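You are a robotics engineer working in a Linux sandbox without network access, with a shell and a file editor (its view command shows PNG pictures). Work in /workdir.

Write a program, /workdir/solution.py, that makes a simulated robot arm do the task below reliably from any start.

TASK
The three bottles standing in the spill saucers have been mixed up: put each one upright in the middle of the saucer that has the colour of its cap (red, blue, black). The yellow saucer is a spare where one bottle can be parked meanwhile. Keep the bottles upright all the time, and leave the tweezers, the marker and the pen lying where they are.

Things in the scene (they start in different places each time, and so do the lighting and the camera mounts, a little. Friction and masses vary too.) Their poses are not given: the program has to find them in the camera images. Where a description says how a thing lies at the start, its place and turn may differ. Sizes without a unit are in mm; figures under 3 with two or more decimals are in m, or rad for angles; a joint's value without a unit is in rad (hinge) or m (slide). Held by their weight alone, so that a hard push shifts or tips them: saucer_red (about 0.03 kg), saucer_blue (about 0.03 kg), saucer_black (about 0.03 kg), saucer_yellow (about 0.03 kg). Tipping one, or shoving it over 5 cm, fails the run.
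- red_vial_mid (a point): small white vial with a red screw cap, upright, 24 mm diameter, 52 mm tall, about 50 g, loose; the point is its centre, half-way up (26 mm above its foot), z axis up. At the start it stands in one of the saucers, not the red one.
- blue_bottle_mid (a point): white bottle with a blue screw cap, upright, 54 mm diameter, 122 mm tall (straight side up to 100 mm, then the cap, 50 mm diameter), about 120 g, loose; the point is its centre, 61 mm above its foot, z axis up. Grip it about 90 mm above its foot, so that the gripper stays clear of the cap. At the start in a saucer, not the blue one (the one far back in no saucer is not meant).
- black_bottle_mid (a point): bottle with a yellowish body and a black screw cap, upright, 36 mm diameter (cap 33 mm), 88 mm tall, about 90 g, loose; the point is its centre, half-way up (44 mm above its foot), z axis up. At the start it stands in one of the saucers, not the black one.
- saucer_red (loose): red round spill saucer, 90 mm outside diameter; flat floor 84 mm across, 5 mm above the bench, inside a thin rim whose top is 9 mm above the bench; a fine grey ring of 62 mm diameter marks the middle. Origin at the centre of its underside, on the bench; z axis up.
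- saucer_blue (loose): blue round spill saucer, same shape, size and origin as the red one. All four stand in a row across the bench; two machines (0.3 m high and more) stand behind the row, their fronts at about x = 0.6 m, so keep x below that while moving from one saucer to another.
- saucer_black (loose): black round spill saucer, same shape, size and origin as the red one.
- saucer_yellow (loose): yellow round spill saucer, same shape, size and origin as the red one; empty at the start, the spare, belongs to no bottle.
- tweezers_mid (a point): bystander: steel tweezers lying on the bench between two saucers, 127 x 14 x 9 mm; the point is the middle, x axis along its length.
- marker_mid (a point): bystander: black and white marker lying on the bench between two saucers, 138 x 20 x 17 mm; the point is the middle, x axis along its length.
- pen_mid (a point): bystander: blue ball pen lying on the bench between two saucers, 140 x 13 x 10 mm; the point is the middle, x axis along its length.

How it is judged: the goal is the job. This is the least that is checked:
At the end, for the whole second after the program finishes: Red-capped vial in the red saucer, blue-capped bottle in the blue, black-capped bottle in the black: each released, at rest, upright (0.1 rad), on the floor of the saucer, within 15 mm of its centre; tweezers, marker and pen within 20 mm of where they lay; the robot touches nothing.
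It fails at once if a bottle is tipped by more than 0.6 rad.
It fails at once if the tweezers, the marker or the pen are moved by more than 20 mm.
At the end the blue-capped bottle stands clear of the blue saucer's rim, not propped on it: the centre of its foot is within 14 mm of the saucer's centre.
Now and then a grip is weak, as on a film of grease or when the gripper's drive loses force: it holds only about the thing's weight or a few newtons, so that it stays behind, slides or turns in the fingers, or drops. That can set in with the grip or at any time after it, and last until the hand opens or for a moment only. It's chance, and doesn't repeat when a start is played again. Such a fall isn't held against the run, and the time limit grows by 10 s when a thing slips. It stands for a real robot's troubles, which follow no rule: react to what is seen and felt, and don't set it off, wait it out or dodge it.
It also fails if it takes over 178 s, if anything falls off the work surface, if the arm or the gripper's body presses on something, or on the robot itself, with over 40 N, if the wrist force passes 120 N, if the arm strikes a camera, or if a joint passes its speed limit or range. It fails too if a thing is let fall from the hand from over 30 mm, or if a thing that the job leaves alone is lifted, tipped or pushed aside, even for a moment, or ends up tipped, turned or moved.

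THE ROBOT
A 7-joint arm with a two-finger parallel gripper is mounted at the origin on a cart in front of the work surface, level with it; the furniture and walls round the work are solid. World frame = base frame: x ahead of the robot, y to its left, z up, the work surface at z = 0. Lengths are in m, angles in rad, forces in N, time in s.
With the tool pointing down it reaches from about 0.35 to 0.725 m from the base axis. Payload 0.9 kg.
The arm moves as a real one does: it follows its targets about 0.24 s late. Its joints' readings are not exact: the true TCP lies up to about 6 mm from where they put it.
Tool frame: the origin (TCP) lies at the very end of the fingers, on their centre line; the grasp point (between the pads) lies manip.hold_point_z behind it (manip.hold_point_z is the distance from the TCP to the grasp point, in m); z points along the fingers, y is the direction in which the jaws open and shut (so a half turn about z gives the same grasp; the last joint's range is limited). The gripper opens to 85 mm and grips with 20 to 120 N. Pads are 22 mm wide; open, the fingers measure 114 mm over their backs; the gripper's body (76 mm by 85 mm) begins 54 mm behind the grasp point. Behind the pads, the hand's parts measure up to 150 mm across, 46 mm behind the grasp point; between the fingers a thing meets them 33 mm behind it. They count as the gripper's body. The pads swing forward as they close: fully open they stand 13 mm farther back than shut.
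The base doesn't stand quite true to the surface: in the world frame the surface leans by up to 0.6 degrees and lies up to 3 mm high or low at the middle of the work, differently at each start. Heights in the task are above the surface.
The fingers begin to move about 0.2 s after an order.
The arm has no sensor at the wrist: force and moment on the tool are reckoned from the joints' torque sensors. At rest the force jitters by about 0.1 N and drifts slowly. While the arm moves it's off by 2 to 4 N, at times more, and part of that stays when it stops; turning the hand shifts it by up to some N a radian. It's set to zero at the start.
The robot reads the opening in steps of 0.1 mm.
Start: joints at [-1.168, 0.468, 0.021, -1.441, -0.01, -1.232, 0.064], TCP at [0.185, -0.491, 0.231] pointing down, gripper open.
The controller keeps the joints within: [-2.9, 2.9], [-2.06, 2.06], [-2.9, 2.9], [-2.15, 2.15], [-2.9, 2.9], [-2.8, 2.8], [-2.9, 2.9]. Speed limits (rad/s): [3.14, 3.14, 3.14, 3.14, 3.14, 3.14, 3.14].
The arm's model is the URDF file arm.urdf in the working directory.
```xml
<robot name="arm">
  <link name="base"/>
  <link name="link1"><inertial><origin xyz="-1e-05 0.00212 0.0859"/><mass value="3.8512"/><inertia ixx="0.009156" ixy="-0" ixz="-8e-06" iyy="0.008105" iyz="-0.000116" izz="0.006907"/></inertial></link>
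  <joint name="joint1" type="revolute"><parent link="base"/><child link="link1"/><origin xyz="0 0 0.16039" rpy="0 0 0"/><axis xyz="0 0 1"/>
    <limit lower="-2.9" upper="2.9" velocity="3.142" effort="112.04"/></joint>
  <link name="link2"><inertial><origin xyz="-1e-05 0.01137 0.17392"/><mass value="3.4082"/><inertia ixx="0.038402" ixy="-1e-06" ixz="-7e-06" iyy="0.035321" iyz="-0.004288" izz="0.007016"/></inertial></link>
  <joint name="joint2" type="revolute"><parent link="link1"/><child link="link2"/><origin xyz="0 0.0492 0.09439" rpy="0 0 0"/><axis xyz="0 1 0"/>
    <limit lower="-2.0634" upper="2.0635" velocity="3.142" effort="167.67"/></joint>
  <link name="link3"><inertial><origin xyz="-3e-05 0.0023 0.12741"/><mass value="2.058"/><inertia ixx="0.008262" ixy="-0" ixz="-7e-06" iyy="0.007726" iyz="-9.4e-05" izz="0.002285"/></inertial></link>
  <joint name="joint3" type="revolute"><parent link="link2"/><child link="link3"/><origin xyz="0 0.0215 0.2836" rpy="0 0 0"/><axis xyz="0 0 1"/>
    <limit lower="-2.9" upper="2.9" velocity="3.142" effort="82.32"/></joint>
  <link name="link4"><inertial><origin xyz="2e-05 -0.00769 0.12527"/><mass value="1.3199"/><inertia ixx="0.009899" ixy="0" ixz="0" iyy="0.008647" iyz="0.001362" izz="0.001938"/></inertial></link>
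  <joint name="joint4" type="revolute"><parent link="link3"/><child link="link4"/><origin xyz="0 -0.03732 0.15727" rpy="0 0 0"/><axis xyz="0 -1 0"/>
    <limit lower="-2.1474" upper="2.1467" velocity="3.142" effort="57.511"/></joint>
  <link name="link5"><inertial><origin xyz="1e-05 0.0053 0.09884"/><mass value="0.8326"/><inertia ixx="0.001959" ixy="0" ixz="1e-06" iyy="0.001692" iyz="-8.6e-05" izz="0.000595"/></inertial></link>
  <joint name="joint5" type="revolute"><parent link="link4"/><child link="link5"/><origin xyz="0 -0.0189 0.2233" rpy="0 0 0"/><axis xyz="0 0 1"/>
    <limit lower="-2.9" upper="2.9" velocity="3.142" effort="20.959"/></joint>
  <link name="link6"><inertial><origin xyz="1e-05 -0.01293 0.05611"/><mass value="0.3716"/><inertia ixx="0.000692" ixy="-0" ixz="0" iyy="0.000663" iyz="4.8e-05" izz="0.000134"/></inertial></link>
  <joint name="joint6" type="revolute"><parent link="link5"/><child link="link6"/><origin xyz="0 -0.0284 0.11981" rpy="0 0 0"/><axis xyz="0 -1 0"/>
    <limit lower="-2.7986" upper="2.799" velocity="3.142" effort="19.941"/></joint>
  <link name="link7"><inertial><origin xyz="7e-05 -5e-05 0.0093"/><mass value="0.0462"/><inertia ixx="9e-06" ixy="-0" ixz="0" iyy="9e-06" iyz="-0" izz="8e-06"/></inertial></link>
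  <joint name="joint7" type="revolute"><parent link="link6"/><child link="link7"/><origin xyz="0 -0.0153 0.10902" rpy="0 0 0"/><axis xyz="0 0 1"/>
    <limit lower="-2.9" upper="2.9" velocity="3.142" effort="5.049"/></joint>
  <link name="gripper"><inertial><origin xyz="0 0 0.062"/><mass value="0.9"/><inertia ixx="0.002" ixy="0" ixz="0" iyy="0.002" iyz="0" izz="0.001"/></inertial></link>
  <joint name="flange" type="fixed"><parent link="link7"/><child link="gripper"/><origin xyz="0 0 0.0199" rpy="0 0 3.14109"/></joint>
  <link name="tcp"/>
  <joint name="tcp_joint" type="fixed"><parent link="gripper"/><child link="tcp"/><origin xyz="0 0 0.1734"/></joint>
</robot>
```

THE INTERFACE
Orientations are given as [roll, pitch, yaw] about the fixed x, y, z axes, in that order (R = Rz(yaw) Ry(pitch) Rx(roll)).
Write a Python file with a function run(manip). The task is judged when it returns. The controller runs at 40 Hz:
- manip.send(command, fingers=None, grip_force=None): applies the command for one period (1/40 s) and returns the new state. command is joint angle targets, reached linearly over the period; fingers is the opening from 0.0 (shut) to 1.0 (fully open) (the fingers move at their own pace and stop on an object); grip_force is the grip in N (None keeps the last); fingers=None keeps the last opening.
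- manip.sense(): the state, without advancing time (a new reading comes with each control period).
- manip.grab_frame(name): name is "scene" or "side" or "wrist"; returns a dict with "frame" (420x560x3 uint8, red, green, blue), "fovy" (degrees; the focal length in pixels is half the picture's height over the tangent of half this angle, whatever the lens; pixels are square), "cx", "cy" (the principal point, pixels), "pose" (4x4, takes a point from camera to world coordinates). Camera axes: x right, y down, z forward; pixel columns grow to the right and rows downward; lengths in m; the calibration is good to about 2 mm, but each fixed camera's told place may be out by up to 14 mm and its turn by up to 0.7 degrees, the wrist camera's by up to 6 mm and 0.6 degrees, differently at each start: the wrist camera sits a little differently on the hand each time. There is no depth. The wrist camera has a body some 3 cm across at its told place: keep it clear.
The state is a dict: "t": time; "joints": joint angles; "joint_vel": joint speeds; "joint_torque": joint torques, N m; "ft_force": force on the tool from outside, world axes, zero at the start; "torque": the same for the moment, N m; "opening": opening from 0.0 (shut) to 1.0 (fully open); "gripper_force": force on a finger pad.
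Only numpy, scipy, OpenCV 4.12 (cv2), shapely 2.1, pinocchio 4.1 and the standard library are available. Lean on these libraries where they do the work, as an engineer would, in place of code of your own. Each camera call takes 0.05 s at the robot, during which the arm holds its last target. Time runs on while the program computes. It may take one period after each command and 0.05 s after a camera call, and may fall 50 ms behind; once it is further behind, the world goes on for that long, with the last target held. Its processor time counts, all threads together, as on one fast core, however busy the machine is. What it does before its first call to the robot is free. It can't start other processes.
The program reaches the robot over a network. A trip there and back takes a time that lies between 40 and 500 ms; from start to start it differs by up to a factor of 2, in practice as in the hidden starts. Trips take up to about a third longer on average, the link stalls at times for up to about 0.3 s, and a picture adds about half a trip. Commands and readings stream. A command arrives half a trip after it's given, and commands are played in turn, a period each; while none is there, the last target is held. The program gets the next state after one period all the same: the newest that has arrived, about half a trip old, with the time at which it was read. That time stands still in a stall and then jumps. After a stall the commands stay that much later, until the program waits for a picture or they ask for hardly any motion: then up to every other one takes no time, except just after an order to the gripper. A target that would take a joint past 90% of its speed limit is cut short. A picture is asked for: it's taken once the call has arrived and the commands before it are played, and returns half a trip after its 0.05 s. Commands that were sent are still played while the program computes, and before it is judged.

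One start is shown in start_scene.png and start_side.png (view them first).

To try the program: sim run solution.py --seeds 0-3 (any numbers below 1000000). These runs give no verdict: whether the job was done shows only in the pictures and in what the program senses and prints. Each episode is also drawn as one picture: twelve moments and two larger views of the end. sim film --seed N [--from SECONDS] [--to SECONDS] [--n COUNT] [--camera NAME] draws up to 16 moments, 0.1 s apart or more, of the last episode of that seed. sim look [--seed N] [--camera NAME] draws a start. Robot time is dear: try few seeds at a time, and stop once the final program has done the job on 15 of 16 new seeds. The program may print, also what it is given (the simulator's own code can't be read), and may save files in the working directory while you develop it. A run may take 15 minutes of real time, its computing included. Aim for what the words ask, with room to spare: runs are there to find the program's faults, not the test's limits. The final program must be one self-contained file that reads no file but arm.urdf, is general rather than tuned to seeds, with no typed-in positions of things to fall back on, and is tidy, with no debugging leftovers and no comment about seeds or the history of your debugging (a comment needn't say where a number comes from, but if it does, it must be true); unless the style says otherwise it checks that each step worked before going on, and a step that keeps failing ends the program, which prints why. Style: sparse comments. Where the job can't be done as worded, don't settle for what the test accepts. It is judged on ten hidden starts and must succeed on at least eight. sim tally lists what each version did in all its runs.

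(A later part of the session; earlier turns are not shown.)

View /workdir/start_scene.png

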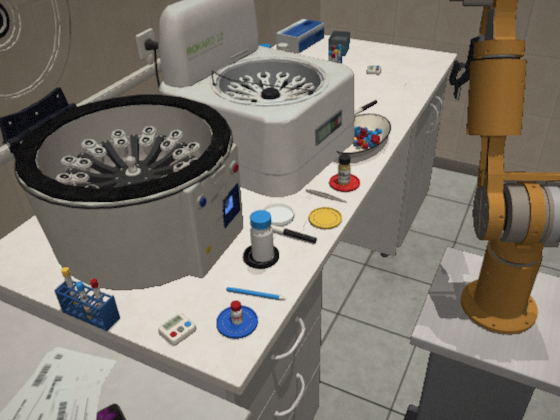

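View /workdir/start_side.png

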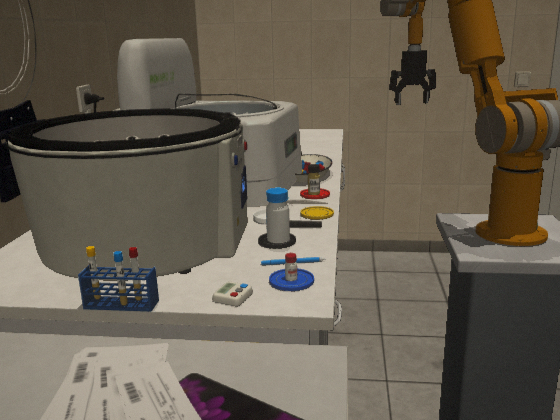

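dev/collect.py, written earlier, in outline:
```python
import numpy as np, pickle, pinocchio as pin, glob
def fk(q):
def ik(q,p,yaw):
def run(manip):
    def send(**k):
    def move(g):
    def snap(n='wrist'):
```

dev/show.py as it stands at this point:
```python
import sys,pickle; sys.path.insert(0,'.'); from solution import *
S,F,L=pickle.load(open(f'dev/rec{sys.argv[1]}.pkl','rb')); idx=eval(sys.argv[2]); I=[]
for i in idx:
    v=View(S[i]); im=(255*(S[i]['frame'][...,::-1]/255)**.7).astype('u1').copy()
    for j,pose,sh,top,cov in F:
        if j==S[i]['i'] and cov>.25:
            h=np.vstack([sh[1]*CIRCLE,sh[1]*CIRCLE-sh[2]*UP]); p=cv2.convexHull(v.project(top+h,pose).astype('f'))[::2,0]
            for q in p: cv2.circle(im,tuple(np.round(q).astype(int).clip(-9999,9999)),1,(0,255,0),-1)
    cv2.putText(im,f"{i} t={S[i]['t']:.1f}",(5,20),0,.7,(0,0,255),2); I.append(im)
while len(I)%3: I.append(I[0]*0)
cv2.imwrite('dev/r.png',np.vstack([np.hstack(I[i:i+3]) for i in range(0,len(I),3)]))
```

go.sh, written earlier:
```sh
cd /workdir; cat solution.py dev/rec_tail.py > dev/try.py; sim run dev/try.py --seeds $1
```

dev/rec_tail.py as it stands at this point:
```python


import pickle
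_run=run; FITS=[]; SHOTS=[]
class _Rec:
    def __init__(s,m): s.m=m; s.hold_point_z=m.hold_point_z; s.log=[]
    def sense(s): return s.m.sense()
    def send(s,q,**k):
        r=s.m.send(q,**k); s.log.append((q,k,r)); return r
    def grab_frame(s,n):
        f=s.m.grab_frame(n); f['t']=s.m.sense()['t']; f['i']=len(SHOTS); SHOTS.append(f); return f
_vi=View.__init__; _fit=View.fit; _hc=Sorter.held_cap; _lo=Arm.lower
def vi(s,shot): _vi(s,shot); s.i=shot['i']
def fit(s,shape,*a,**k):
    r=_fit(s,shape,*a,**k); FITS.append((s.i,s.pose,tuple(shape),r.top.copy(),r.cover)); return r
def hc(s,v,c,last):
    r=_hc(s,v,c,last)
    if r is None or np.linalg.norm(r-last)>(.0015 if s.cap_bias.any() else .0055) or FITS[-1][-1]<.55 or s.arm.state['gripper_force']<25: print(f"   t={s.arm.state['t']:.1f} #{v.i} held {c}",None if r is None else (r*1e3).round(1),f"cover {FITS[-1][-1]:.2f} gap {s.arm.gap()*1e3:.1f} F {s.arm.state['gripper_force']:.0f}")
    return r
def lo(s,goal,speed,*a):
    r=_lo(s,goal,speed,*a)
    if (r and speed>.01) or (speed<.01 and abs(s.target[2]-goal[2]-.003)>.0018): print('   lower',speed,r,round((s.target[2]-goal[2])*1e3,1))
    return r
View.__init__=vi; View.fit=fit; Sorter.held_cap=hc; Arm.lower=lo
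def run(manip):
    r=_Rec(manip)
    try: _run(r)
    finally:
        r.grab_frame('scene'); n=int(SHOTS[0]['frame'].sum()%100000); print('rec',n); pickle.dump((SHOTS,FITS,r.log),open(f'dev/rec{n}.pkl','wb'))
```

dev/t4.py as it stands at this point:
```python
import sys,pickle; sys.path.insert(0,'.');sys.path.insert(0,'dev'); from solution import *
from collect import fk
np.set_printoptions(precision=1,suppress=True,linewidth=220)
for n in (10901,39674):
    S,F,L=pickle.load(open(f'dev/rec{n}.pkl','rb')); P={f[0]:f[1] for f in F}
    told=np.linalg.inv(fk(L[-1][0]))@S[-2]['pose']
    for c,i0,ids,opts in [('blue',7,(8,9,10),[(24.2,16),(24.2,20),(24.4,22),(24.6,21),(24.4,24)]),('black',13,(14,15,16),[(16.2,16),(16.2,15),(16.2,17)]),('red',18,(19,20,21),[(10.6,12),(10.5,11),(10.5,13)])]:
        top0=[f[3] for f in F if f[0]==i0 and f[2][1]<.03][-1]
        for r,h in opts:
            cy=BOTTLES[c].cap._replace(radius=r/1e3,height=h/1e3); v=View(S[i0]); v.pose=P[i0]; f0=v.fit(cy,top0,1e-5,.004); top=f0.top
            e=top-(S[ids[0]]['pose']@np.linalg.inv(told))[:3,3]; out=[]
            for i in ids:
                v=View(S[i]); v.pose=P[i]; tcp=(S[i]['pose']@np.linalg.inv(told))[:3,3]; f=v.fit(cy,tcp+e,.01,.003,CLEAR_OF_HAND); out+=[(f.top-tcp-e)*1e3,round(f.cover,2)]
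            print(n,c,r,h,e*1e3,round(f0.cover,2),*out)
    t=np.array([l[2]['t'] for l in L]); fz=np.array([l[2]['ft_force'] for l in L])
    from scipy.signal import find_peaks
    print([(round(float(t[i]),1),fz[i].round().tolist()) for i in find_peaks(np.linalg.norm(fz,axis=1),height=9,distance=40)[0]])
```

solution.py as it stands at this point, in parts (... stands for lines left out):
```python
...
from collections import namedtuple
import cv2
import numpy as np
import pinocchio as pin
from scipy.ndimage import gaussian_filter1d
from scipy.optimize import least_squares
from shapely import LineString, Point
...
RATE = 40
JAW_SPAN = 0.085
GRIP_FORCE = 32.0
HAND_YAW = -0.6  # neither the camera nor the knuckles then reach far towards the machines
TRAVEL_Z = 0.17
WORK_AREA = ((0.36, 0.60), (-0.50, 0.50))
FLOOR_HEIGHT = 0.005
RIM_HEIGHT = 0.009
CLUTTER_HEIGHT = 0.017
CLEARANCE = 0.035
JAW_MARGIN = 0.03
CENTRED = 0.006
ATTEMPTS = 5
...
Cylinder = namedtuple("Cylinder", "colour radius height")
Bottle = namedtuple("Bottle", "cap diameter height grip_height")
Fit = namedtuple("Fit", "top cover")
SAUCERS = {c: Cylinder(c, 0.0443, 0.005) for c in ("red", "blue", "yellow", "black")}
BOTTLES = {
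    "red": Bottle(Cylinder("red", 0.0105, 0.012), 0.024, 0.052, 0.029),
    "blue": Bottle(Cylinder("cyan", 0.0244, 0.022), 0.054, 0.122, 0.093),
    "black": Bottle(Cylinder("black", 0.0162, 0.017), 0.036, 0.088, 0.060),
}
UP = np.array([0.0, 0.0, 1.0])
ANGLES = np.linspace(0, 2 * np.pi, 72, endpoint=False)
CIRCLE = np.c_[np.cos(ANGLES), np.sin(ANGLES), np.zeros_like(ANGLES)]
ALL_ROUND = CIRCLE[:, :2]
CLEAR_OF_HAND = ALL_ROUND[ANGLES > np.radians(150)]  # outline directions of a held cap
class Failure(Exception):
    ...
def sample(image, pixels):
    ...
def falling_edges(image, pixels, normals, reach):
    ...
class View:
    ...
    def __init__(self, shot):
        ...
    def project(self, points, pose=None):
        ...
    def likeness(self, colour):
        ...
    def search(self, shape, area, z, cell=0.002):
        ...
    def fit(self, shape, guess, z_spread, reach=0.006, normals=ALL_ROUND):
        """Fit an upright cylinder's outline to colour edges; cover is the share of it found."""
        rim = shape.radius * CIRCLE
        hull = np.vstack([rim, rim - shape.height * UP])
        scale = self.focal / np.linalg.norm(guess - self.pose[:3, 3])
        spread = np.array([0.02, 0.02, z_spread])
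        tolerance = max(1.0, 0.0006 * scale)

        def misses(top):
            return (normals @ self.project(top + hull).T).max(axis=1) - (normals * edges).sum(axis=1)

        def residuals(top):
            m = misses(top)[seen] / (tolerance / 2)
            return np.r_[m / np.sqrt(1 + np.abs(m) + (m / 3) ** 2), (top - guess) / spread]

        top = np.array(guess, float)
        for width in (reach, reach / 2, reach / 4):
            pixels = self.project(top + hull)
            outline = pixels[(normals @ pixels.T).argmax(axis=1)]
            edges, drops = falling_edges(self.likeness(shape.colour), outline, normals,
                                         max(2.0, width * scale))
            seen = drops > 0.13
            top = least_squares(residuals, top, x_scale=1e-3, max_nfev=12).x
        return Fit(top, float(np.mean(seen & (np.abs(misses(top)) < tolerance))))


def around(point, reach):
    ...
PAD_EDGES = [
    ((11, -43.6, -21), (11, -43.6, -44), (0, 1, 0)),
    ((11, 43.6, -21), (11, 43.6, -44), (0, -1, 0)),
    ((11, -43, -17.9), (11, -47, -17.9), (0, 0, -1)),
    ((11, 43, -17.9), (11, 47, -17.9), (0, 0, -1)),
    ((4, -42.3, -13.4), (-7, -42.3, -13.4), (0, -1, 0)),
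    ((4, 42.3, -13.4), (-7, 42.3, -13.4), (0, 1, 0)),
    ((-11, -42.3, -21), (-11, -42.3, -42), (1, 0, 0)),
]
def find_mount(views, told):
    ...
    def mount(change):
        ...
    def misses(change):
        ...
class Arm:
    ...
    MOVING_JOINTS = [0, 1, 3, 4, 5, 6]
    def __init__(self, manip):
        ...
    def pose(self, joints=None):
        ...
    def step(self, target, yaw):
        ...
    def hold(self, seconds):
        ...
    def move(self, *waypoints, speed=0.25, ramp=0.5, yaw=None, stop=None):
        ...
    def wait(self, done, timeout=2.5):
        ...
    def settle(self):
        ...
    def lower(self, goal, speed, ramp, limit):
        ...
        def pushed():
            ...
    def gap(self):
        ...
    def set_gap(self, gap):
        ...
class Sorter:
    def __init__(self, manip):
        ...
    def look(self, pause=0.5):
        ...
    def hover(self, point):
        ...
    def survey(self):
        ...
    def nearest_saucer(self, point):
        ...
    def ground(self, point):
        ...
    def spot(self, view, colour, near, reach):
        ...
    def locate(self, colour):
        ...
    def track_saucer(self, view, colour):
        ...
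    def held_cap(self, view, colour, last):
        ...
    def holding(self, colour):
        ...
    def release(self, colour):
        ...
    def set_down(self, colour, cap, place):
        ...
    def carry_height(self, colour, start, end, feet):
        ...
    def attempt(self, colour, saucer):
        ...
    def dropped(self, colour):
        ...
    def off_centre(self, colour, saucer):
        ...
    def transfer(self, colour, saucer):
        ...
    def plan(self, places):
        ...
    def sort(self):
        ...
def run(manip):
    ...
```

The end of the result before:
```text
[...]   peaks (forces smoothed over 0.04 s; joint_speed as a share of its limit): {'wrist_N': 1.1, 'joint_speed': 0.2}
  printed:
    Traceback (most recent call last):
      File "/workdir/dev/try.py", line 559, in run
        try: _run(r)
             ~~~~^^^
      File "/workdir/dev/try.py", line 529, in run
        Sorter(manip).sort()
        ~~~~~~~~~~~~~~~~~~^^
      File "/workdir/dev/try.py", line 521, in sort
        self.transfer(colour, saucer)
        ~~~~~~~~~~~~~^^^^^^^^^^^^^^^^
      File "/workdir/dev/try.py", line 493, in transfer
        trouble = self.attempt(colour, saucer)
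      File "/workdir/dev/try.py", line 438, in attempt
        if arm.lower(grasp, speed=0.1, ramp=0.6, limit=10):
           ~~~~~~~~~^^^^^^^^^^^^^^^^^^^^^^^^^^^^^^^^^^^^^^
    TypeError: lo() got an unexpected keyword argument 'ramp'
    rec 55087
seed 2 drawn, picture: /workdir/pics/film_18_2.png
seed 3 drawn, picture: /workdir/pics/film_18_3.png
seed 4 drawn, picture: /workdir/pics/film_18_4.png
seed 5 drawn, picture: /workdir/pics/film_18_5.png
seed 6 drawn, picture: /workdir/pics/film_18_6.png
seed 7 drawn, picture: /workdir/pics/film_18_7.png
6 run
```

```bash
cd /workdir; sed -i 's/def lo(s,goal,speed,\*a):/def lo(s,goal,speed,**a):/; s/_lo(s,goal,speed,\*a)/_lo(s,goal,speed,**a)/' dev/rec_tail.py; bash dev/go.sh 2 | tee dev/out.txt; grep -q Done dev/out.txt && bash dev/go.sh 3-6
```

```text
seed 2: ran (92.72 s, 0.32 s of it while the program computed)
  peaks (forces smoothed over 0.04 s; joint_speed as a share of its limit): {'wrist_N': 15.55, 'joint_speed': 0.19}
  printed:
    black-capped bottle in the yellow saucer, 0.3 mm off centre
    red-capped bottle in the red saucer, 0.5 mm off centre
       t=53.5 #20 held blue [ 0.4  0.4 41.9] cover 0.88 gap 49.5 F 31
       lower 0.003 True 5.6
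    blue-capped bottle in the blue saucer, 1.6 mm off centre
    black-capped bottle in the black saucer, 1.0 mm off centre
    Final check:
    black-capped bottle in the black saucer, 0.9 mm off centre
    blue-capped bottle in the blue saucer, 0.2 mm off centre
    red-capped bottle in the red saucer, 0.6 mm off centre
    Done: each bottle stands in its own saucer.
    rec 61692
seed 2 drawn, picture: /workdir/pics/film_19_2.png
1 run
seed 3: ran (86.94 s, 0.35 s of it while the program computed)
  peaks (forces smoothed over 0.04 s; joint_speed as a share of its limit): {'wrist_N': 16.19, 'joint_speed': 0.23}
  printed:
    red-capped bottle in the yellow saucer, 0.6 mm off centre
    blue-capped bottle in the blue saucer, 0.9 mm off centre
    black-capped bottle in the black saucer, 0.2 mm off centre
    red-capped bottle in the red saucer, 0.9 mm off centre
    Final check:
    red-capped bottle in the red saucer, 1.0 mm off centre
    blue-capped bottle in the blue saucer, 0.8 mm off centre
    black-capped bottle in the black saucer, 0.2 mm off centre
    Done: each bottle stands in its own saucer.
    rec 28061
seed 4: ran (92.85 s, 0.3 s of it while the program computed)
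  peaks (forces smoothed over 0.04 s; joint_speed as a share of its limit): {'wrist_N': 20.7, 'joint_speed': 0.2}
  printed:
    red-capped bottle in the yellow saucer, 0.7 mm off centre
    blue-capped bottle in the blue saucer, 0.4 mm off centre
    black-capped bottle in the black saucer, 0.9 mm off centre
    red-capped bottle in the red saucer, 0.9 mm off centre
    Final check:
    red-capped bottle in the red saucer, 0.9 mm off centre
    black-capped bottle in the black saucer, 0.8 mm off centre
    blue-capped bottle in the blue saucer, 0.3 mm off centre
    Done: each bottle stands in its own saucer.
    rec 91606
seed 5: ran (92.39 s, 0.28 s of it while the program computed)
  peaks (forces smoothed over 0.04 s; joint_speed as a share of its limit): {'wrist_N': 22.47, 'joint_speed': 0.2}
  printed:
    red-capped bottle in the yellow saucer, 0.4 mm off centre
       lower 0.05 True 3.9
       t=42.3 #17 held blue [-0.  -0.4 43.3] cover 0.78 gap 49.2 F 36
    blue-capped bottle in the blue saucer, 0.8 mm off centre
    black-capped bottle in the black saucer, 0.5 mm off centre
    red-capped bottle in the red saucer, 0.9 mm off centre
    Final check:
    red-capped bottle in the red saucer, 0.9 mm off centre
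    blue-capped bottle in the blue saucer, 2.4 mm off centre
    black-capped bottle in the black saucer, 0.5 mm off centre
    Done: each bottle stands in its own saucer.
    rec 66764
seed 6: ran (93.83 s, 0.28 s of it while the program computed)
  peaks (forces smoothed over 0.04 s; joint_speed as a share of its limit): {'wrist_N': 18.37, 'joint_speed': 0.19}
  printed:
    blue-capped bottle in the yellow saucer, 0.9 mm off centre
    black-capped bottle in the black saucer, 0.7 mm off centre
    red-capped bottle in the red saucer, 1.2 mm off centre
    blue-capped bottle in the blue saucer, 0.8 mm off centre
    Final check:
    blue-capped bottle in the blue saucer, 0.9 mm off centre
    red-capped bottle in the red saucer, 1.0 mm off centre
    black-capped bottle in the black saucer, 0.7 mm off centre
    Done: each bottle stands in its own saucer.
    rec 38482
seed 3 drawn, picture: /workdir/pics/film_23_3.png
seed 4 drawn, picture: /workdir/pics/film_23_4.png
seed 5 drawn, picture: /workdir/pics/film_23_5.png
seed 6 drawn, picture: /workdir/pics/film_23_6.png
4 run
```

```bash
cd /workdir; cat > dev/lg.py <<'E'
import sys,pickle,numpy as np; sys.path.insert(0,'dev'); from collect import fk
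np.set_printoptions(precision=1,suppress=True)
S,F,L=pickle.load(open(f'dev/rec{sys.argv[1]}.pkl','rb')); a,b=map(float,sys.argv[2:4])
for q,k,s in [l for l in L if a<l[2]['t']<b][::int(sys.argv[4])]:
    print(f"{s['t']:.2f}",round(fk(q)[2,3]*1e3,1),fk(s['joints'])[:3,3]*1e3,f"gap {s['opening']*85:.1f} F {s['gripper_force']:.1f}",s['ft_force'])
E
python3 dev/lg.py 61692 47.5 57 8; echo; python3 dev/lg.py 66764 35 44 7; python3 dev/show.py 61692 "[19,20,21]"; cp dev/r.png dev/r0.png; python3 dev/show.py 66764 "[16,17,18,-4,-3,-2]"
```

View /workdir/dev/r.png

```text
47.52 170.0 [528.2  75.  170.2] gap 54.0 F 0.0 [ 0.6  0.3 -1.5]
47.73 170.0 [527.   59.7 171. ] gap 54.0 F 0.0 [ 0.7  1.4 -0.7]
47.94 170.0 [521.6  12.7 170.8] gap 54.0 F 0.0 [ 1.7  1.7 -0.7]
48.16 170.0 [514.5 -48.4 170.9] gap 54.0 F 0.0 [ 1.4 -0.1  0. ]
48.34 170.0 [ 506.9 -100.1  171.1] gap 54.0 F 0.0 [ 0.9  0.7 -0.6]
48.52 170.0 [ 501.  -150.6  172.5] gap 54.0 F 0.0 [ 0.1 -0.6  0.6]
48.75 170.0 [ 492.6 -218.7  172.6] gap 54.0 F 0.0 [ 1.1  1.9 -1. ]
48.96 170.0 [ 485.3 -278.4  172.6] gap 54.0 F 0.0 [0.7 2.1 0.4]
49.12 170.0 [ 479.9 -320.   172.6] gap 54.0 F 0.0 [ 0.3  1.4 -1.5]
49.36 170.0 [ 475.1 -351.2  171.4] gap 54.0 F 0.0 [-0.4  0.8 -1.6]
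50.03 169.9 [ 474.  -358.7  170.1] gap 54.0 F 0.0 [ 0.4  0.8 -1.5]
50.21 166.1 [ 473.9 -358.8  170. ] gap 54.0 F 0.0 [ 0.5  0.9 -1.4]
50.43 151.5 [ 473.9 -358.9  170. ] gap 62.2 F 0.0 [ 0.5  1.  -1.3]
50.63 132.1 [ 474.  -358.9  169.2] gap 84.0 F 0.0 [ 0.4  0.8 -1.2]
50.83 112.5 [ 474.8 -359.6  162.3] gap 84.0 F 0.0 [ 0.8  0.5 -0.7]
51.02 93.2 [ 474.1 -359.4  146.6] gap 84.0 F 0.0 [-0.5  1.2  0.7]
51.17 80.0 [ 473.9 -359.5  131.7] gap 84.0 F 0.0 [-0.2  2.3  0.2]
51.41 77.1 [ 473.8 -359.7  109.2] gap 84.0 F 0.0 [ 1.   0.6 -0.5]
51.63 77.0 [ 473.6 -359.9   89.4] gap 84.0 F 0.0 [1.2 0.1 1. ]
51.81 77.0 [ 473.5 -360.    80.8] gap 84.0 F 0.0 [-0.2 -0.2 -0. ]
52.02 77.0 [ 473.7 -360.1   77.9] gap 84.0 F 0.0 [-0.   0.2  0.5]
52.18 77.0 [ 473.7 -360.1   77.4] gap 84.0 F 0.0 [0.4 0.5 0.7]
52.42 77.0 [ 473.6 -360.1   77.1] gap 84.0 F 0.0 [0.4 0.4 0.6]
52.62 77.0 [ 473.6 -360.1   77.1] gap 84.0 F 0.0 [0.5 0.4 0.7]
52.83 77.0 [ 473.6 -360.1   77.1] gap 72.9 F 0.0 [0.3 0.4 0.5]
53.02 77.0 [ 473.8 -360.2   77.3] gap 49.6 F 31.7 [ 0.2  1.3 18.7]
53.66 77.5 [ 473.8 -360.2   77.4] gap 49.5 F 31.1 [ 0.5  1.6 15.8]
53.87 84.1 [ 473.8 -360.2   77.4] gap 49.5 F 31.1 [ 0.5  1.5 15.8]
54.08 87.0 [ 473.8 -360.2   77.4] gap 49.5 F 31.1 [ 0.5  1.6 15.8]
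54.25 87.0 [ 473.5 -359.9   77.5] gap 49.4 F 32.1 [ 1.6 -0.2  2.3]
54.46 87.0 [ 472.  -358.9   81.7] gap 49.4 F 32.5 [ 1.  -0.  -1.9]
55.12 88.9 [ 473.6 -360.1   87. ] gap 49.4 F 32.5 [ 0.1 -0.6 -2. ]
55.33 104.8 [ 473.6 -360.1   87. ] gap 49.4 F 32.5 [ 0.  -0.5 -1.9]
55.53 121.5 [ 473.5 -360.    87.9] gap 49.4 F 32.5 [ 0.3 -0.8 -2.2]
55.73 123.8 [ 473.3 -359.7   95.2] gap 49.4 F 32.5 [ 0.7 -0.4 -2.4]
55.86 123.8 [ 472.6 -357.7  104.9] gap 49.4 F 32.5 [ 0.7 -1.3 -0.4]
56.12 123.8 [ 474.9 -326.6  121.7] gap 49.4 F 32.5 [-0.9 -1.4 -0.3]
56.30 123.8 [ 476.  -301.9  123.6] gap 49.4 F 32.5 [ 0.7 -0.2 -2.1]
56.51 123.8 [ 476.8 -270.3  123.6] gap 49.4 F 32.5 [-0.4  0.4 -2.4]
56.72 123.7 [ 478.1 -230.9  123.9] gap 49.4 F 32.5 [ 0.1 -1.7 -2.1]
56.92 123.7 [ 479.4 -190.4  123.9] gap 49.4 F 32.5 [ 0.8 -2.1 -2.4]

35.03 80.9 [493.6 273.6  81.3] gap 50.1 F 30.2 [-1.4 -1.  20.8]
35.65 81.1 [493.6 273.6  81.3] gap 50.0 F 30.2 [-0.8 -1.7 19.3]
35.83 85.9 [493.6 273.6  81.3] gap 50.0 F 30.2 [-0.9 -1.6 19.3]
36.02 90.8 [493.6 273.6  81.3] gap 50.0 F 30.2 [-0.8 -1.6 19.4]
36.18 90.9 [493.6 273.7  81.3] gap 50.0 F 30.2 [-1.  -1.9 18.6]
36.37 90.9 [491.7 272.5  82. ] gap 49.7 F 32.0 [ 1.5 -1.2 -0.2]
37.02 90.9 [493.3 273.4  90.8] gap 49.7 F 32.0 [ 1.  -2.3 -1.9]
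37.19 93.8 [493.3 273.6  90.9] gap 49.7 F 32.0 [ 0.9 -2.2 -2. ]
37.42 108.9 [493.2 273.6  90.9] gap 49.7 F 32.0 [ 0.7 -2.2 -1.9]
37.58 124.6 [493.2 273.7  90.9] gap 49.7 F 32.0 [ 0.9 -2.4 -1.9]
37.73 128.0 [493.2 273.7  91. ] gap 49.7 F 32.0 [ 0.9 -2.3 -2.1]
37.92 128.0 [493.  273.5  94.5] gap 49.7 F 32.0 [ 1.  -2.2 -2.1]
38.12 128.0 [494.2 269.9 110.3] gap 49.7 F 32.0 [-0.1 -0.  -1.1]
38.29 128.0 [500.2 253.9 122.6] gap 49.7 F 32.0 [-2.1 -1.  -1.3]
38.48 127.7 [510.4 224.4 128. ] gap 49.7 F 32.0 [ 0.6 -2.  -1.7]
38.63 126.4 [518.5 194.7 128.9] gap 49.7 F 32.0 [-1.5 -2.4 -2. ]
38.82 125.5 [528.5 159.7 129.2] gap 49.7 F 32.0 [-0.6 -1.8 -2.1]
38.98 125.5 [537.1 127.6 129.2] gap 49.7 F 32.0 [-0.8  0.5 -1.6]
39.17 125.5 [546.9  94.3 130.3] gap 49.7 F 32.0 [ 0.1 -1.4 -0.1]
39.33 125.5 [552.   76.8 128. ] gap 49.7 F 32.0 [-0.9 -1.3 -0.7]
40.02 125.3 [554.8  67.5 125.5] gap 49.7 F 32.0 [-0.8 -0.8 -0.4]
40.18 121.0 [554.8  67.4 125.5] gap 49.7 F 32.0 [-0.7 -0.8 -0.4]
40.35 112.6 [554.8  67.4 125.5] gap 49.7 F 32.0 [-0.8 -0.9 -0.3]
40.53 104.0 [554.7  67.3 125.2] gap 49.7 F 32.0 [-0.6 -1.  -0.2]
40.68 95.4 [556.   67.6 123.4] gap 49.7 F 32.0 [ 0.2 -0.9  0.6]
40.88 86.8 [555.6  67.5 115.1] gap 49.2 F 34.4 [-0.8 -1.7  1.8]
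41.07 81.6 [555.   67.6 106. ] gap 49.2 F 34.4 [-0.5 -2.   1.5]
41.24 81.2 [554.9  67.7  97.3] gap 49.2 F 34.4 [ 1.  -1.3  1.3]
41.40 81.2 [554.9  67.4  89.8] gap 49.2 F 34.4 [ 0.8 -1.1  1.4]
41.56 81.2 [555.3  66.9  85. ] gap 49.2 F 35.7 [-1.1 -0.9 19.3]
41.73 85.1 [555.8  66.7  85.1] gap 49.2 F 35.9 [-4.2 -2.  20.8]
42.42 85.1 [555.8  66.6  85.1] gap 49.2 F 35.8 [-2.5  0.3 20.4]
42.58 85.1 [555.7  66.6  85.1] gap 49.2 F 35.8 [-2.3  0.5 20.1]
42.76 85.1 [555.5  66.6  84.8] gap 50.5 F 0.0 [ 1.3 -1.1  1.4]
42.94 85.1 [555.4  66.5  84.7] gap 57.9 F 0.0 [ 1.  -1.4  1.5]
43.09 85.2 [555.3  66.4  84.7] gap 71.6 F 0.0 [ 0.7 -1.3  1. ]
43.29 93.1 [555.   66.4  84.6] gap 84.0 F 0.0 [ 0.7 -1.5  0.9]
43.47 124.7 [554.8  66.5  84.6] gap 84.0 F 0.0 [ 0.7 -1.3  0.7]
43.63 159.0 [554.   66.5  84.6] gap 84.0 F 0.0 [ 0.9 -1.4  0.5]
43.76 169.8 [552.8  66.3  89.5] gap 84.0 F 0.0 [-0.1 -1.5 -1. ]
43.99 170.0 [554.8  66.6 122.3] gap 84.0 F 0.0 [ 0.  -2.3 -1.4]
```

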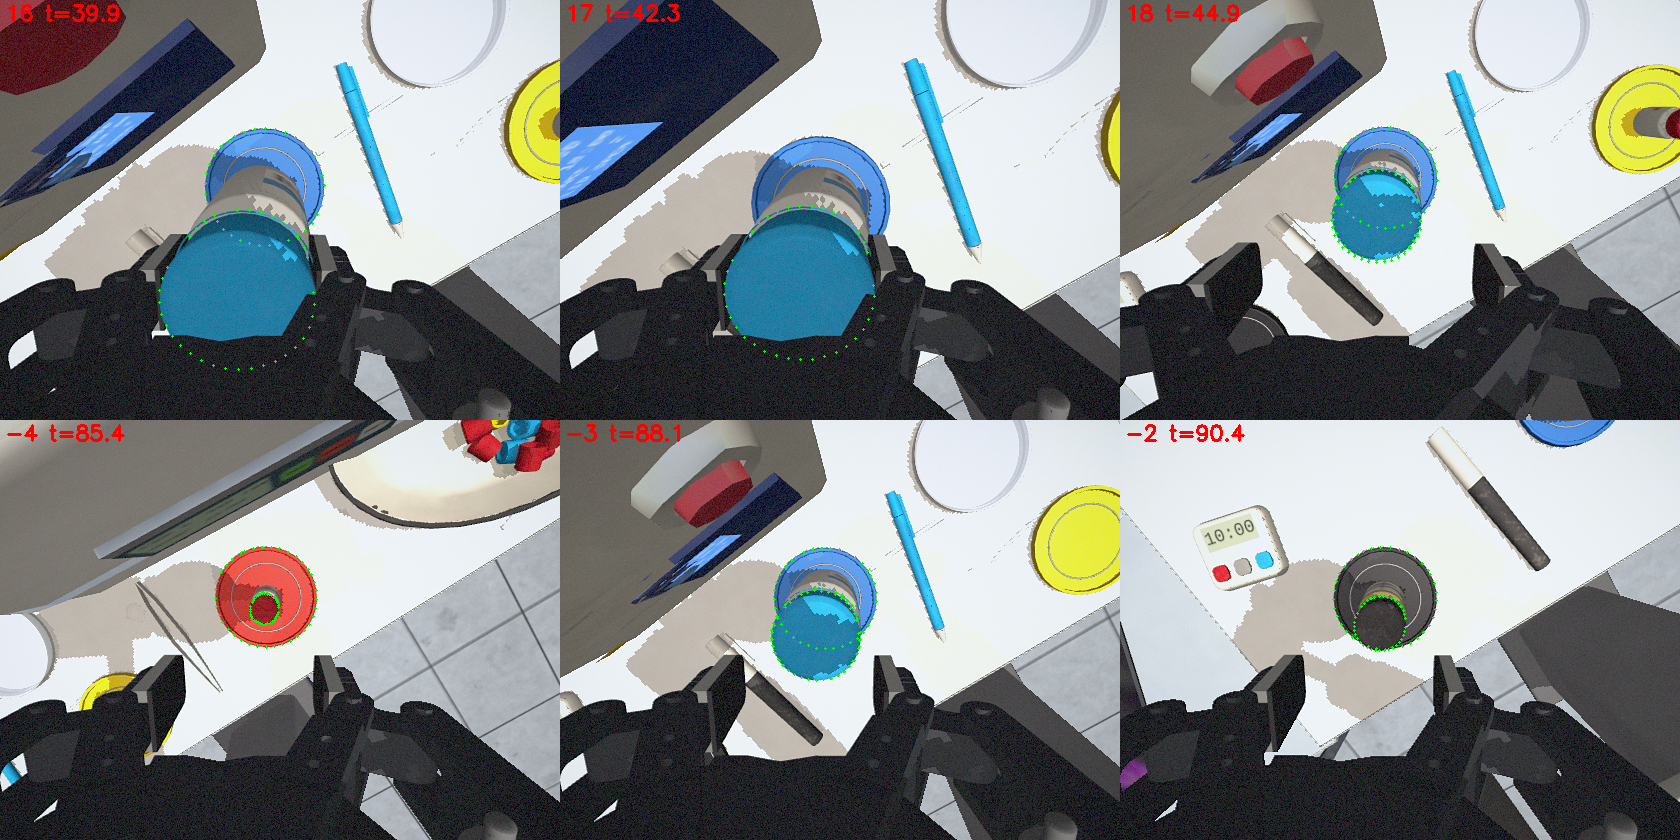

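```bash
cd /workdir; cat > dev/t5.py <<'E'
import sys,pickle,glob; sys.path.insert(0,'.');sys.path.insert(0,'dev'); from solution import *
np.set_printoptions(precision=3,suppress=True,linewidth=220)
for fn in glob.glob('dev/rec*.pkl'):
    S,F,L=pickle.load(open(fn,'rb')); print(fn,*[f[3][:2] for f in F[:4]])
S,F,L=pickle.load(open('dev/rec66764.pkl','rb')); P={f[0]:f[1] for f in F}
for i in (2,3,4,5,18,16): print(i,P[i][:3,3])
E
python3 dev/t5.py; python3 dev/show.py 66764 "[2,3,4,5,18,0]"; sim film --seed 5 --from 39 --to 45 --n 4 --camera side
```

View /workdir/dev/r.png

```text
dev/rec91606.pkl [ 0.491 -0.319] [ 0.47  -0.121] [0.498 0.056] [0.464 0.19 ]
dev/rec39674.pkl [ 0.469 -0.321] [ 0.474 -0.113] [0.48  0.079] [0.473 0.246]
dev/rec66764.pkl [ 0.49 -0.32] [ 0.47  -0.142] [0.555 0.067] [0.498 0.279]
dev/rec10901.pkl [ 0.468 -0.373] [ 0.473 -0.11 ] [0.487 0.057] [0.487 0.337]
dev/rec55087.pkl [ 0.477 -0.319] [ 0.474 -0.113] [0.477 0.087] [0.473 0.281]
dev/rec38482.pkl [ 0.462 -0.269] [ 0.486 -0.105] [0.539 0.103] [0.472 0.308]
dev/rec61692.pkl [ 0.471 -0.354] [ 0.48 -0.14] [0.528 0.075] [0.488 0.285]
dev/rec28061.pkl [ 0.482 -0.32 ] [ 0.485 -0.15 ] [0.482 0.07 ] [0.555 0.249]
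2 [ 0.528 -0.346  0.314]
3 [ 0.508 -0.17   0.313]
4 [0.589 0.043 0.314]
5 [0.529 0.256 0.314]
18 [0.597 0.021 0.313]
16 [0.597 0.022 0.269]
picture: /workdir/pics/part_0_5.png
```

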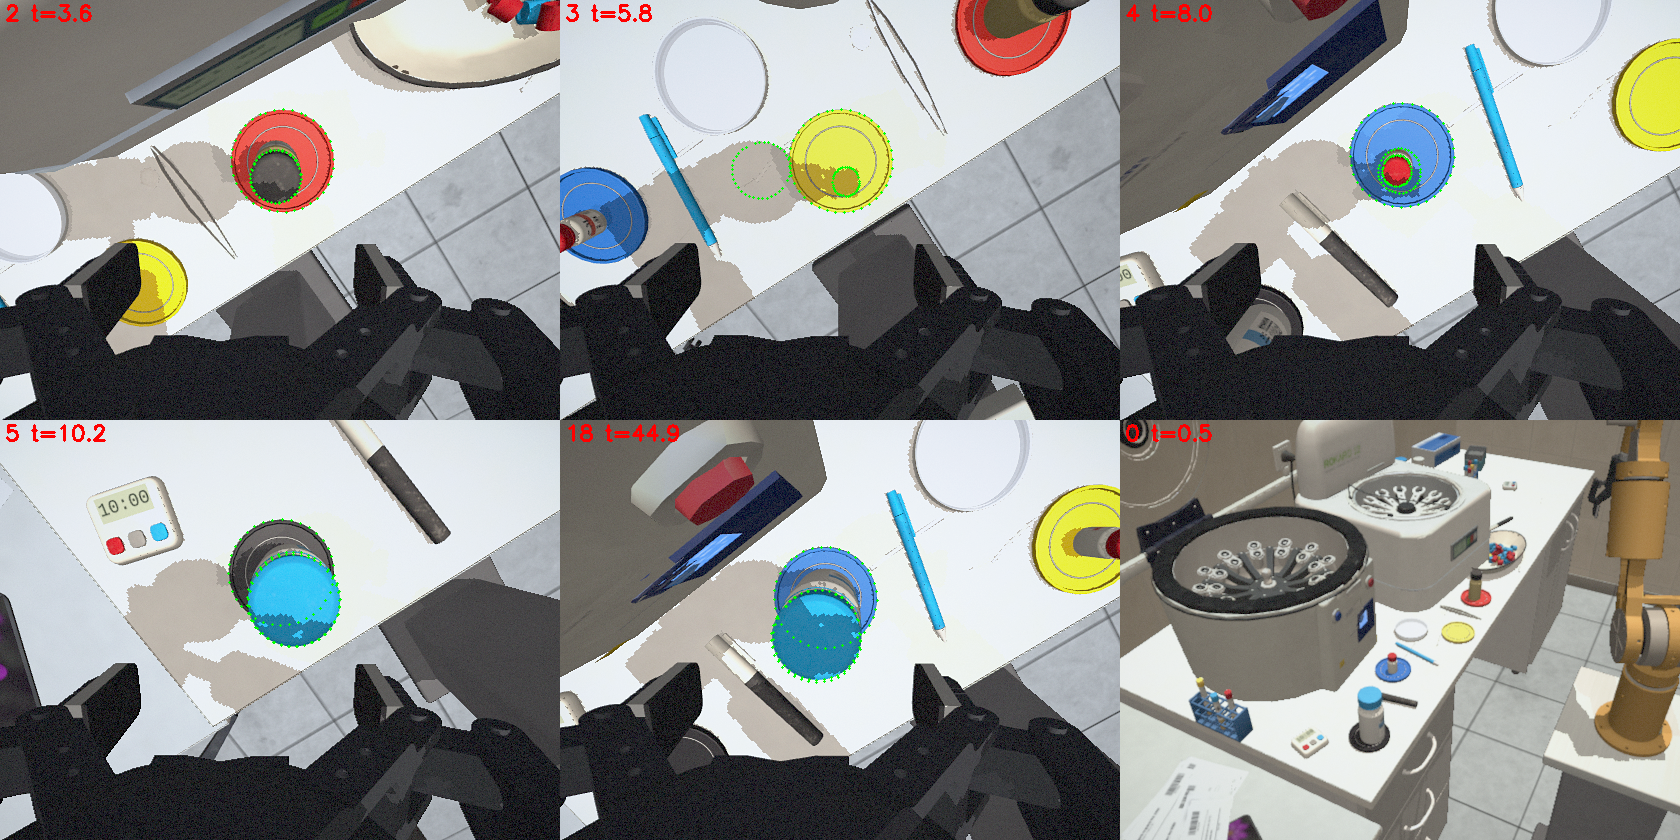

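```bash
cd /workdir; cat > dev/t6.py <<'E'
import sys,pickle,glob; sys.path.insert(0,'.');sys.path.insert(0,'dev'); from solution import *
np.set_printoptions(precision=3,suppress=True,linewidth=220)
S,F,L=pickle.load(open('dev/rec66764.pkl','rb')); P={f[0]:f[1] for f in F}; P[0]=S[0]['pose']
def tri(*obs):
    A=np.zeros((3,3)); b=np.zeros(3)
    for i,u,v in obs:
        V=View(S[i]); d=P[i][:3,:3]@np.r_[(np.array([u,v])-V.centre)/V.focal,1]; d/=np.linalg.norm(d); M=(np.eye(3)-np.outer(d,d))*(.02 if i==0 else 1); A+=M; b+=M@P[i][:3,3]
    return np.linalg.solve(A,b)
print('knob',tri((18,165,85),(0,253,163)))
print('disp',tri((18,72,182),(4,101,133),(16,0,178)),tri((18,242,75),(16,235,65),(17,203,57)))
print('white',tri((2,131,105),(0,331,125)))
print('base corner',tri((18,266,55),(16,266,47),(17,260,40)))
for fn in glob.glob('dev/rec*.pkl'):
    S,F,L=pickle.load(open(fn,'rb')); print(fn,[(f[2][0],round(f[4],2)) for f in F[4:] if f[0]<6 and f[4]>.3])
E
python3 dev/t6.py
```

View /workdir/pics/part_0_5.png

```text
knob [0.617 0.041 0.224]
disp [0.626 0.116 0.152] [0.617 0.029 0.143]
white [ 0.563 -0.297  0.166]
base corner [ 0.639  0.009 -0.013]
dev/rec91606.pkl [('red', 0.97), ('red', 0.99), ('cyan', 0.93), ('cyan', 0.72), ('black', 0.9), ('black', 0.9)]
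dev/rec39674.pkl [('red', 0.96), ('red', 0.89), ('cyan', 0.9), ('cyan', 0.83), ('black', 0.89), ('black', 0.85)]
dev/rec66764.pkl [('red', 1.0), ('red', 1.0), ('cyan', 0.9), ('cyan', 0.71), ('black', 0.9), ('black', 0.9), ('black', 0.4)]
dev/rec10901.pkl [('red', 1.0), ('red', 1.0), ('cyan', 0.88), ('cyan', 0.89), ('black', 0.85), ('black', 0.71)]
dev/rec55087.pkl [('red', 1.0), ('red', 0.96), ('red', 0.36), ('cyan', 0.85), ('cyan', 0.88), ('black', 1.0), ('black', 1.0)]
dev/rec38482.pkl [('red', 1.0), ('red', 1.0), ('cyan', 0.89), ('cyan', 0.68), ('black', 0.94), ('black', 0.89)]
dev/rec61692.pkl [('red', 1.0), ('red', 0.96), ('cyan', 0.92), ('cyan', 0.82), ('black', 1.0), ('black', 1.0)]
dev/rec28061.pkl [('red', 1.0), ('red', 0.96), ('cyan', 0.89), ('cyan', 0.71), ('black', 0.81), ('black', 0.83)]
```

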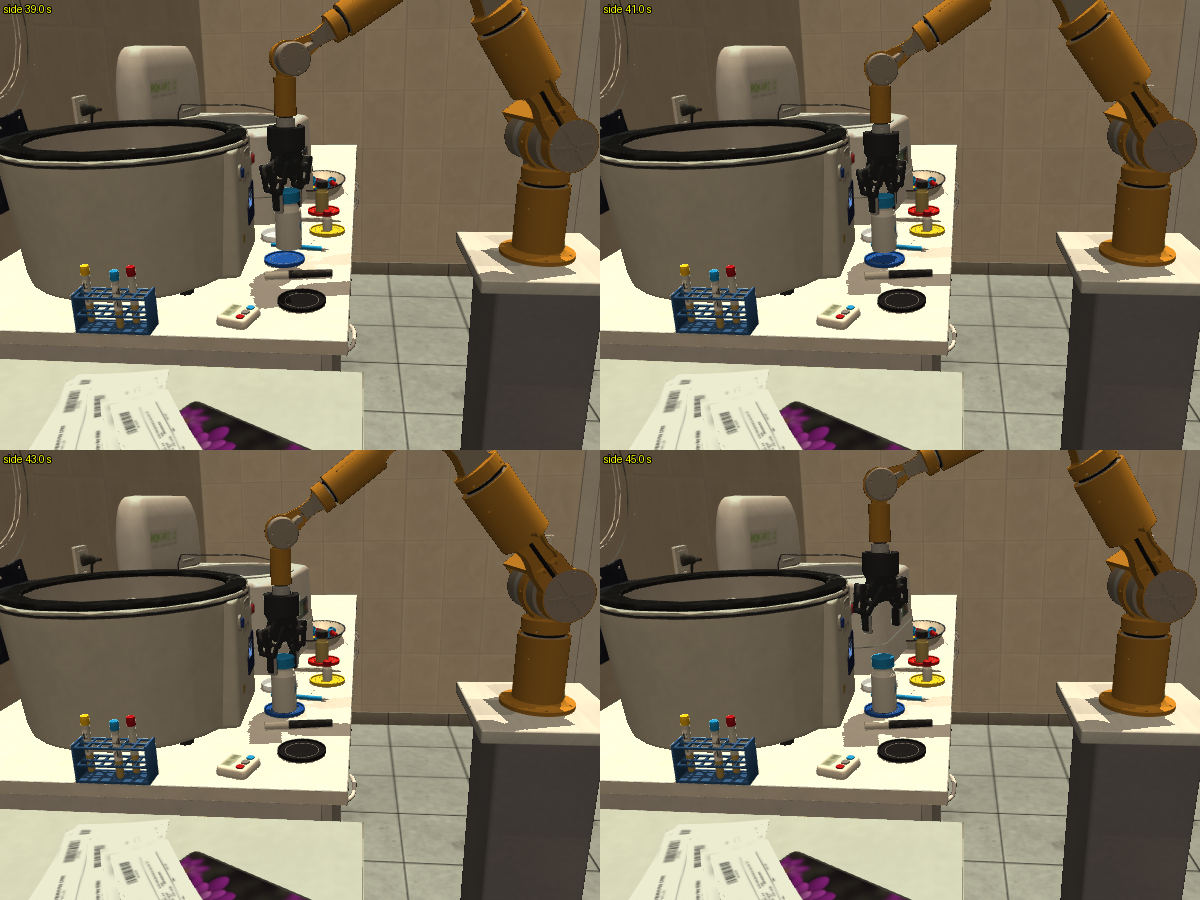

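```bash
cd /workdir; cat > dev/t7.py <<'E'
import sys; sys.path.insert(0,'dev'); from collect import *
np.set_printoptions(precision=2,suppress=True,linewidth=220)
q0=np.array([-1.168,.468,.021,-1.441,-.01,-1.232,.064])
for sw in (-1,-.7,.7,1.0,1.3):
    q=q0.copy(); c=np.array([.185,-.491,.231,-1.21,.02]); print('swivel',sw)
    for p in [(.47,-.37,.17),(.47,-.37,.015),(.44,-.12,.015),(.42,-.05,.25),(.555,.07,.015),(.555,.07,.25),(.555,.25,.015),(.555,.25,.25),(.47,.36,.17)]:
        g=np.r_[p,-np.pi,sw]
        for u in np.linspace(0,1,40): x=c+(g-c)*u; q[2]=x[4]; q=ik(q,x[:3],x[3])
        c=g; fk(q); print('  ',p,q,'elbow',d.oMi[4].translation)
E
python3 dev/t7.py
cat > dev/t8.py <<'E'
import sys,pickle,glob; sys.path.insert(0,'dev')
src=open('solution.py').read().replace("np.vstack([rim, rim - shape.height * UP])","np.vstack([rim - DZ*UP, RB*CIRCLE - shape.height * UP])"); exec(src)
from collect import fk
np.set_printoptions(precision=2,suppress=True,linewidth=220)
D=[]
for n in (10901,39674,61692,28061,91606,66764,38482):
    S,F,L=pickle.load(open(f'dev/rec{n}.pkl','rb')); P={f[0]:f[1] for f in F}; told=np.linalg.inv(fk(L[-1][0]))@S[-2]['pose']
    B={f[0]:f[3] for f in F if f[2][0]=='cyan' and f[0]>6}
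    for i in B:
        if i+1 in B and P[i][2,3]>.3 and P[i+1][2,3]<.24:
            a,b=View(S[i]),View(S[i+1]); a.pose,b.pose=P[i],P[i+1]; D.append((a,b,B[i]))
for r,DZ,RB,h in [(24.4,0,24.4,22),(23.9,0,24.8,21),(24.4,2,24.8,21),(24.6,3,25,21),(24.6,3,24.6,22),(24.7,3,24.7,20),(24.5,2,25.5,20),(24.7,4,25.5,20),(24.5,3,25.3,22)]:
    print(r,DZ,RB,h,end=' '); DZ/=1e3; RB/=1e3; cy=Cylinder('cyan',r/1e3,h/1e3); R=[]
    for a,b,t in D:
        f=a.fit(cy,t,1e-5,.004); g=b.fit(cy,f.top,.01,.003,CLEAR_OF_HAND); R.append(np.r_[f.cover,g.cover,(g.top-f.top)*1e3])
    print(np.mean(R,0),np.std(R,0))
E
python3 dev/t8.py
```

```text
swivel -1
   (0.47, -0.37, 0.17) [-0.25  1.03 -1.   -1.06  0.82 -1.42  2.05] elbow [ 0.36 -0.04  0.51]
   (0.47, -0.37, 0.015) [-0.23  1.25 -1.   -1.19  1.02 -1.21  1.92] elbow [ 0.41 -0.05  0.42]
   (0.44, -0.12, 0.015) [ 0.33  1.1  -1.   -1.68  1.08 -1.02  2.07] elbow [0.34 0.17 0.48]
   (0.42, -0.05, 0.25) [ 0.57  0.59 -1.   -1.55  0.51 -1.29  2.65] elbow [0.16 0.16 0.64]
   (0.555, 0.07, 0.015) [ 0.61  1.2  -1.   -1.33  1.04 -1.15  2.64] elbow [0.3  0.27 0.44]
   (0.555, 0.07, 0.25) [ 0.58  0.87 -1.   -1.08  0.7  -1.51  2.88] elbow [0.24 0.22 0.56]
   (0.555, 0.25, 0.015) [ 0.84  1.26 -1.   -1.15  1.02 -1.22  3.03] elbow [0.24 0.34 0.42]
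   (0.555, 0.25, 0.25) [ 0.78  0.97 -1.   -0.87  0.77 -1.59  3.22] elbow [0.21 0.28 0.53]
   (0.47, 0.36, 0.17) [ 1.08  1.02 -1.   -1.08  0.81 -1.41  3.37] elbow [0.13 0.34 0.51]
swivel -0.7
   (0.47, -0.37, 0.17) [-0.32  0.89 -0.7  -1.11  0.55 -1.32  2.19] elbow [ 0.33 -0.06  0.55]
   (0.47, -0.37, 0.015) [-0.3   1.1  -0.7  -1.23  0.72 -1.05  2.06] elbow [ 0.38 -0.07  0.48]
   (0.44, -0.12, 0.015) [ 0.22  0.91 -0.7  -1.73  0.78 -0.81  2.28] elbow [0.32 0.11 0.54]
   (0.42, -0.05, 0.25) [ 0.44  0.44 -0.7  -1.59  0.29 -1.22  2.83] elbow [0.13 0.11 0.66]
   (0.555, 0.07, 0.015) [ 0.53  1.04 -0.7  -1.38  0.73 -0.98  2.8 ] elbow [0.3  0.22 0.5 ]
   (0.555, 0.07, 0.25) [ 0.51  0.74 -0.7  -1.13  0.46 -1.42  3.02] elbow [0.22 0.17 0.6 ]
   (0.555, 0.25, 0.015) [ 0.77  1.12 -0.7  -1.19  0.72 -1.07  3.17] elbow [0.25 0.3  0.47]
   (0.555, 0.25, 0.25) [ 0.73  0.85 -0.7  -0.92  0.51 -1.51  3.34] elbow [0.21 0.24 0.56]
   (0.47, 0.36, 0.17) [ 1.01  0.88 -0.7  -1.13  0.54 -1.3   3.5 ] elbow [0.14 0.3  0.55]
swivel 0.7
   (0.47, -0.37, 0.17) [-1.03  0.64  0.7  -1.43 -0.42 -1.23  2.85] elbow [ 0.18 -0.22  0.6 ]
   (0.47, -0.37, 0.015) [-1.05  0.85  0.7  -1.6  -0.64 -0.94  3.02] elbow [ 0.21 -0.28  0.53]
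   (0.44, -0.12, 0.015) [-0.72  0.63  0.7  -2.1  -0.68 -0.65  3.59] elbow [ 0.24 -0.15  0.6 ]
   (0.42, -0.05, 0.25) [-0.63  0.16  0.7  -1.85 -0.11 -1.17  3.25] elbow [ 0.1  -0.02  0.69]
   (0.555, 0.07, 0.015) [-0.28  0.78  0.7  -1.75 -0.64 -0.86  3.86] elbow [ 0.33 -0.05  0.55]
   (0.555, 0.07, 0.25) [-0.27  0.48  0.7  -1.43 -0.31 -1.34  3.59] elbow [ 0.23 -0.02  0.63]
   (0.555, 0.25, 0.015) [ 0.05  0.86  0.7  -1.56 -0.64 -0.96  4.1 ] elbow [0.35 0.06 0.52]
   (0.555, 0.25, 0.25) [ 0.09  0.6   0.7  -1.23 -0.38 -1.44  3.89] elbow [0.26 0.06 0.61]
   (0.47, 0.36, 0.17) [ 0.28  0.62  0.7  -1.45 -0.41 -1.22  4.17] elbow [0.25 0.12 0.6 ]
swivel 1.0
   (0.47, -0.37, 0.17) [-1.21  0.68  1.   -1.49 -0.58 -1.29  3.  ] elbow [ 0.16 -0.26  0.58]
   (0.47, -0.37, 0.015) [-1.22  0.92  1.   -1.66 -0.87 -1.07  3.2 ] elbow [ 0.17 -0.33  0.5 ]
   (0.44, -0.12, 0.015) [-0.93  0.7   1.   -2.16 -0.88 -0.78  3.8 ] elbow [ 0.22 -0.22  0.57]
   (0.42, -0.05, 0.25) [-0.88  0.14  1.   -1.89 -0.13 -1.18  3.31] elbow [ 0.1  -0.04  0.69]
   (0.555, 0.07, 0.015) [-0.47  0.86  1.   -1.81 -0.87 -0.99  4.05] elbow [ 0.34 -0.11  0.52]
   (0.555, 0.07, 0.25) [-0.45  0.51  1.   -1.49 -0.43 -1.38  3.71] elbow [ 0.24 -0.06  0.62]
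   (0.555, 0.25, 0.015) [-0.12  0.94  1.   -1.62 -0.87 -1.09  4.27] elbow [0.38 0.01 0.49]
   (0.555, 0.25, 0.25) [-0.08  0.63  1.   -1.29 -0.52 -1.48  4.01] elbow [0.29 0.03 0.59]
   (0.47, 0.36, 0.17) [ 0.11  0.67  1.   -1.51 -0.58 -1.28  4.32] elbow [0.29 0.08 0.58]
swivel 1.3
   (0.47, -0.37, 0.17) [-1.35  0.78  1.3  -1.54 -0.76 -1.4   3.15] elbow [ 0.13 -0.31  0.54]
   (0.47, -0.37, 0.015) [-1.36  1.07  1.3  -1.71 -1.09 -1.27  3.34] elbow [ 0.14 -0.38  0.44]
   (0.44, -0.12, 0.015) [-1.1   0.85  1.3  -2.2  -1.04 -0.99  3.97] elbow [ 0.21 -0.29  0.52]
   (0.42, -0.05, 0.25) [-1.12  0.15  1.3  -1.93 -0.15 -1.18  3.38] elbow [ 0.1  -0.06  0.69]
   (0.555, 0.07, 0.015) [-0.62  1.01  1.3  -1.85 -1.07 -1.2   4.2 ] elbow [ 0.36 -0.18  0.46]
   (0.555, 0.07, 0.25) [-0.61  0.59  1.3  -1.53 -0.57 -1.45  3.86] elbow [ 0.26 -0.11  0.6 ]
   (0.555, 0.25, 0.015) [-0.26  1.08  1.3  -1.66 -1.09 -1.29  4.41] elbow [ 0.41 -0.04  0.43]
   (0.555, 0.25, 0.25) [-0.22  0.71  1.3  -1.34 -0.68 -1.57  4.15] elbow [ 0.32 -0.01  0.56]
   (0.47, 0.36, 0.17) [-0.04  0.77  1.3  -1.56 -0.75 -1.39  4.47] elbow [0.33 0.05 0.55]
24.4 0 24.4 22 [ 0.71  0.84 -0.03  0.63 -3.84] [0.1  0.04 0.45 0.45 0.75]
23.9 0 24.8 21 [ 0.62  0.88  0.5   0.64 -3.47] [0.05 0.03 0.28 0.4  0.83]
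24.4 2 24.8 21 [ 0.64  0.88  1.04 -0.6  -1.28] [0.09 0.05 0.29 0.59 1.31]
24.6 3 25 21 [ 0.64  0.86  1.24 -1.33  0.26] [0.08 0.05 0.31 0.41 0.72]
24.6 3 24.6 22 [ 0.73  0.82  1.25 -1.5   0.53] [0.13 0.04 0.31 0.36 0.78]
24.7 3 24.7 20 [ 0.77  0.82  1.55 -1.75  0.33] [0.13 0.06 0.33 0.51 1.33]
24.5 2 25.5 20 [ 0.69  0.87  0.43  0.03 -1.91] [0.07 0.06 0.37 0.83 1.69]
24.7 4 25.5 20 [ 0.64  0.85  1.44 -1.26  0.15] [0.08 0.06 0.37 0.69 1.7 ]
24.5 3 25.3 22 [ 0.6   0.86  0.81 -0.18 -1.29] [0.03 0.06 0.37 0.68 1.42]
```

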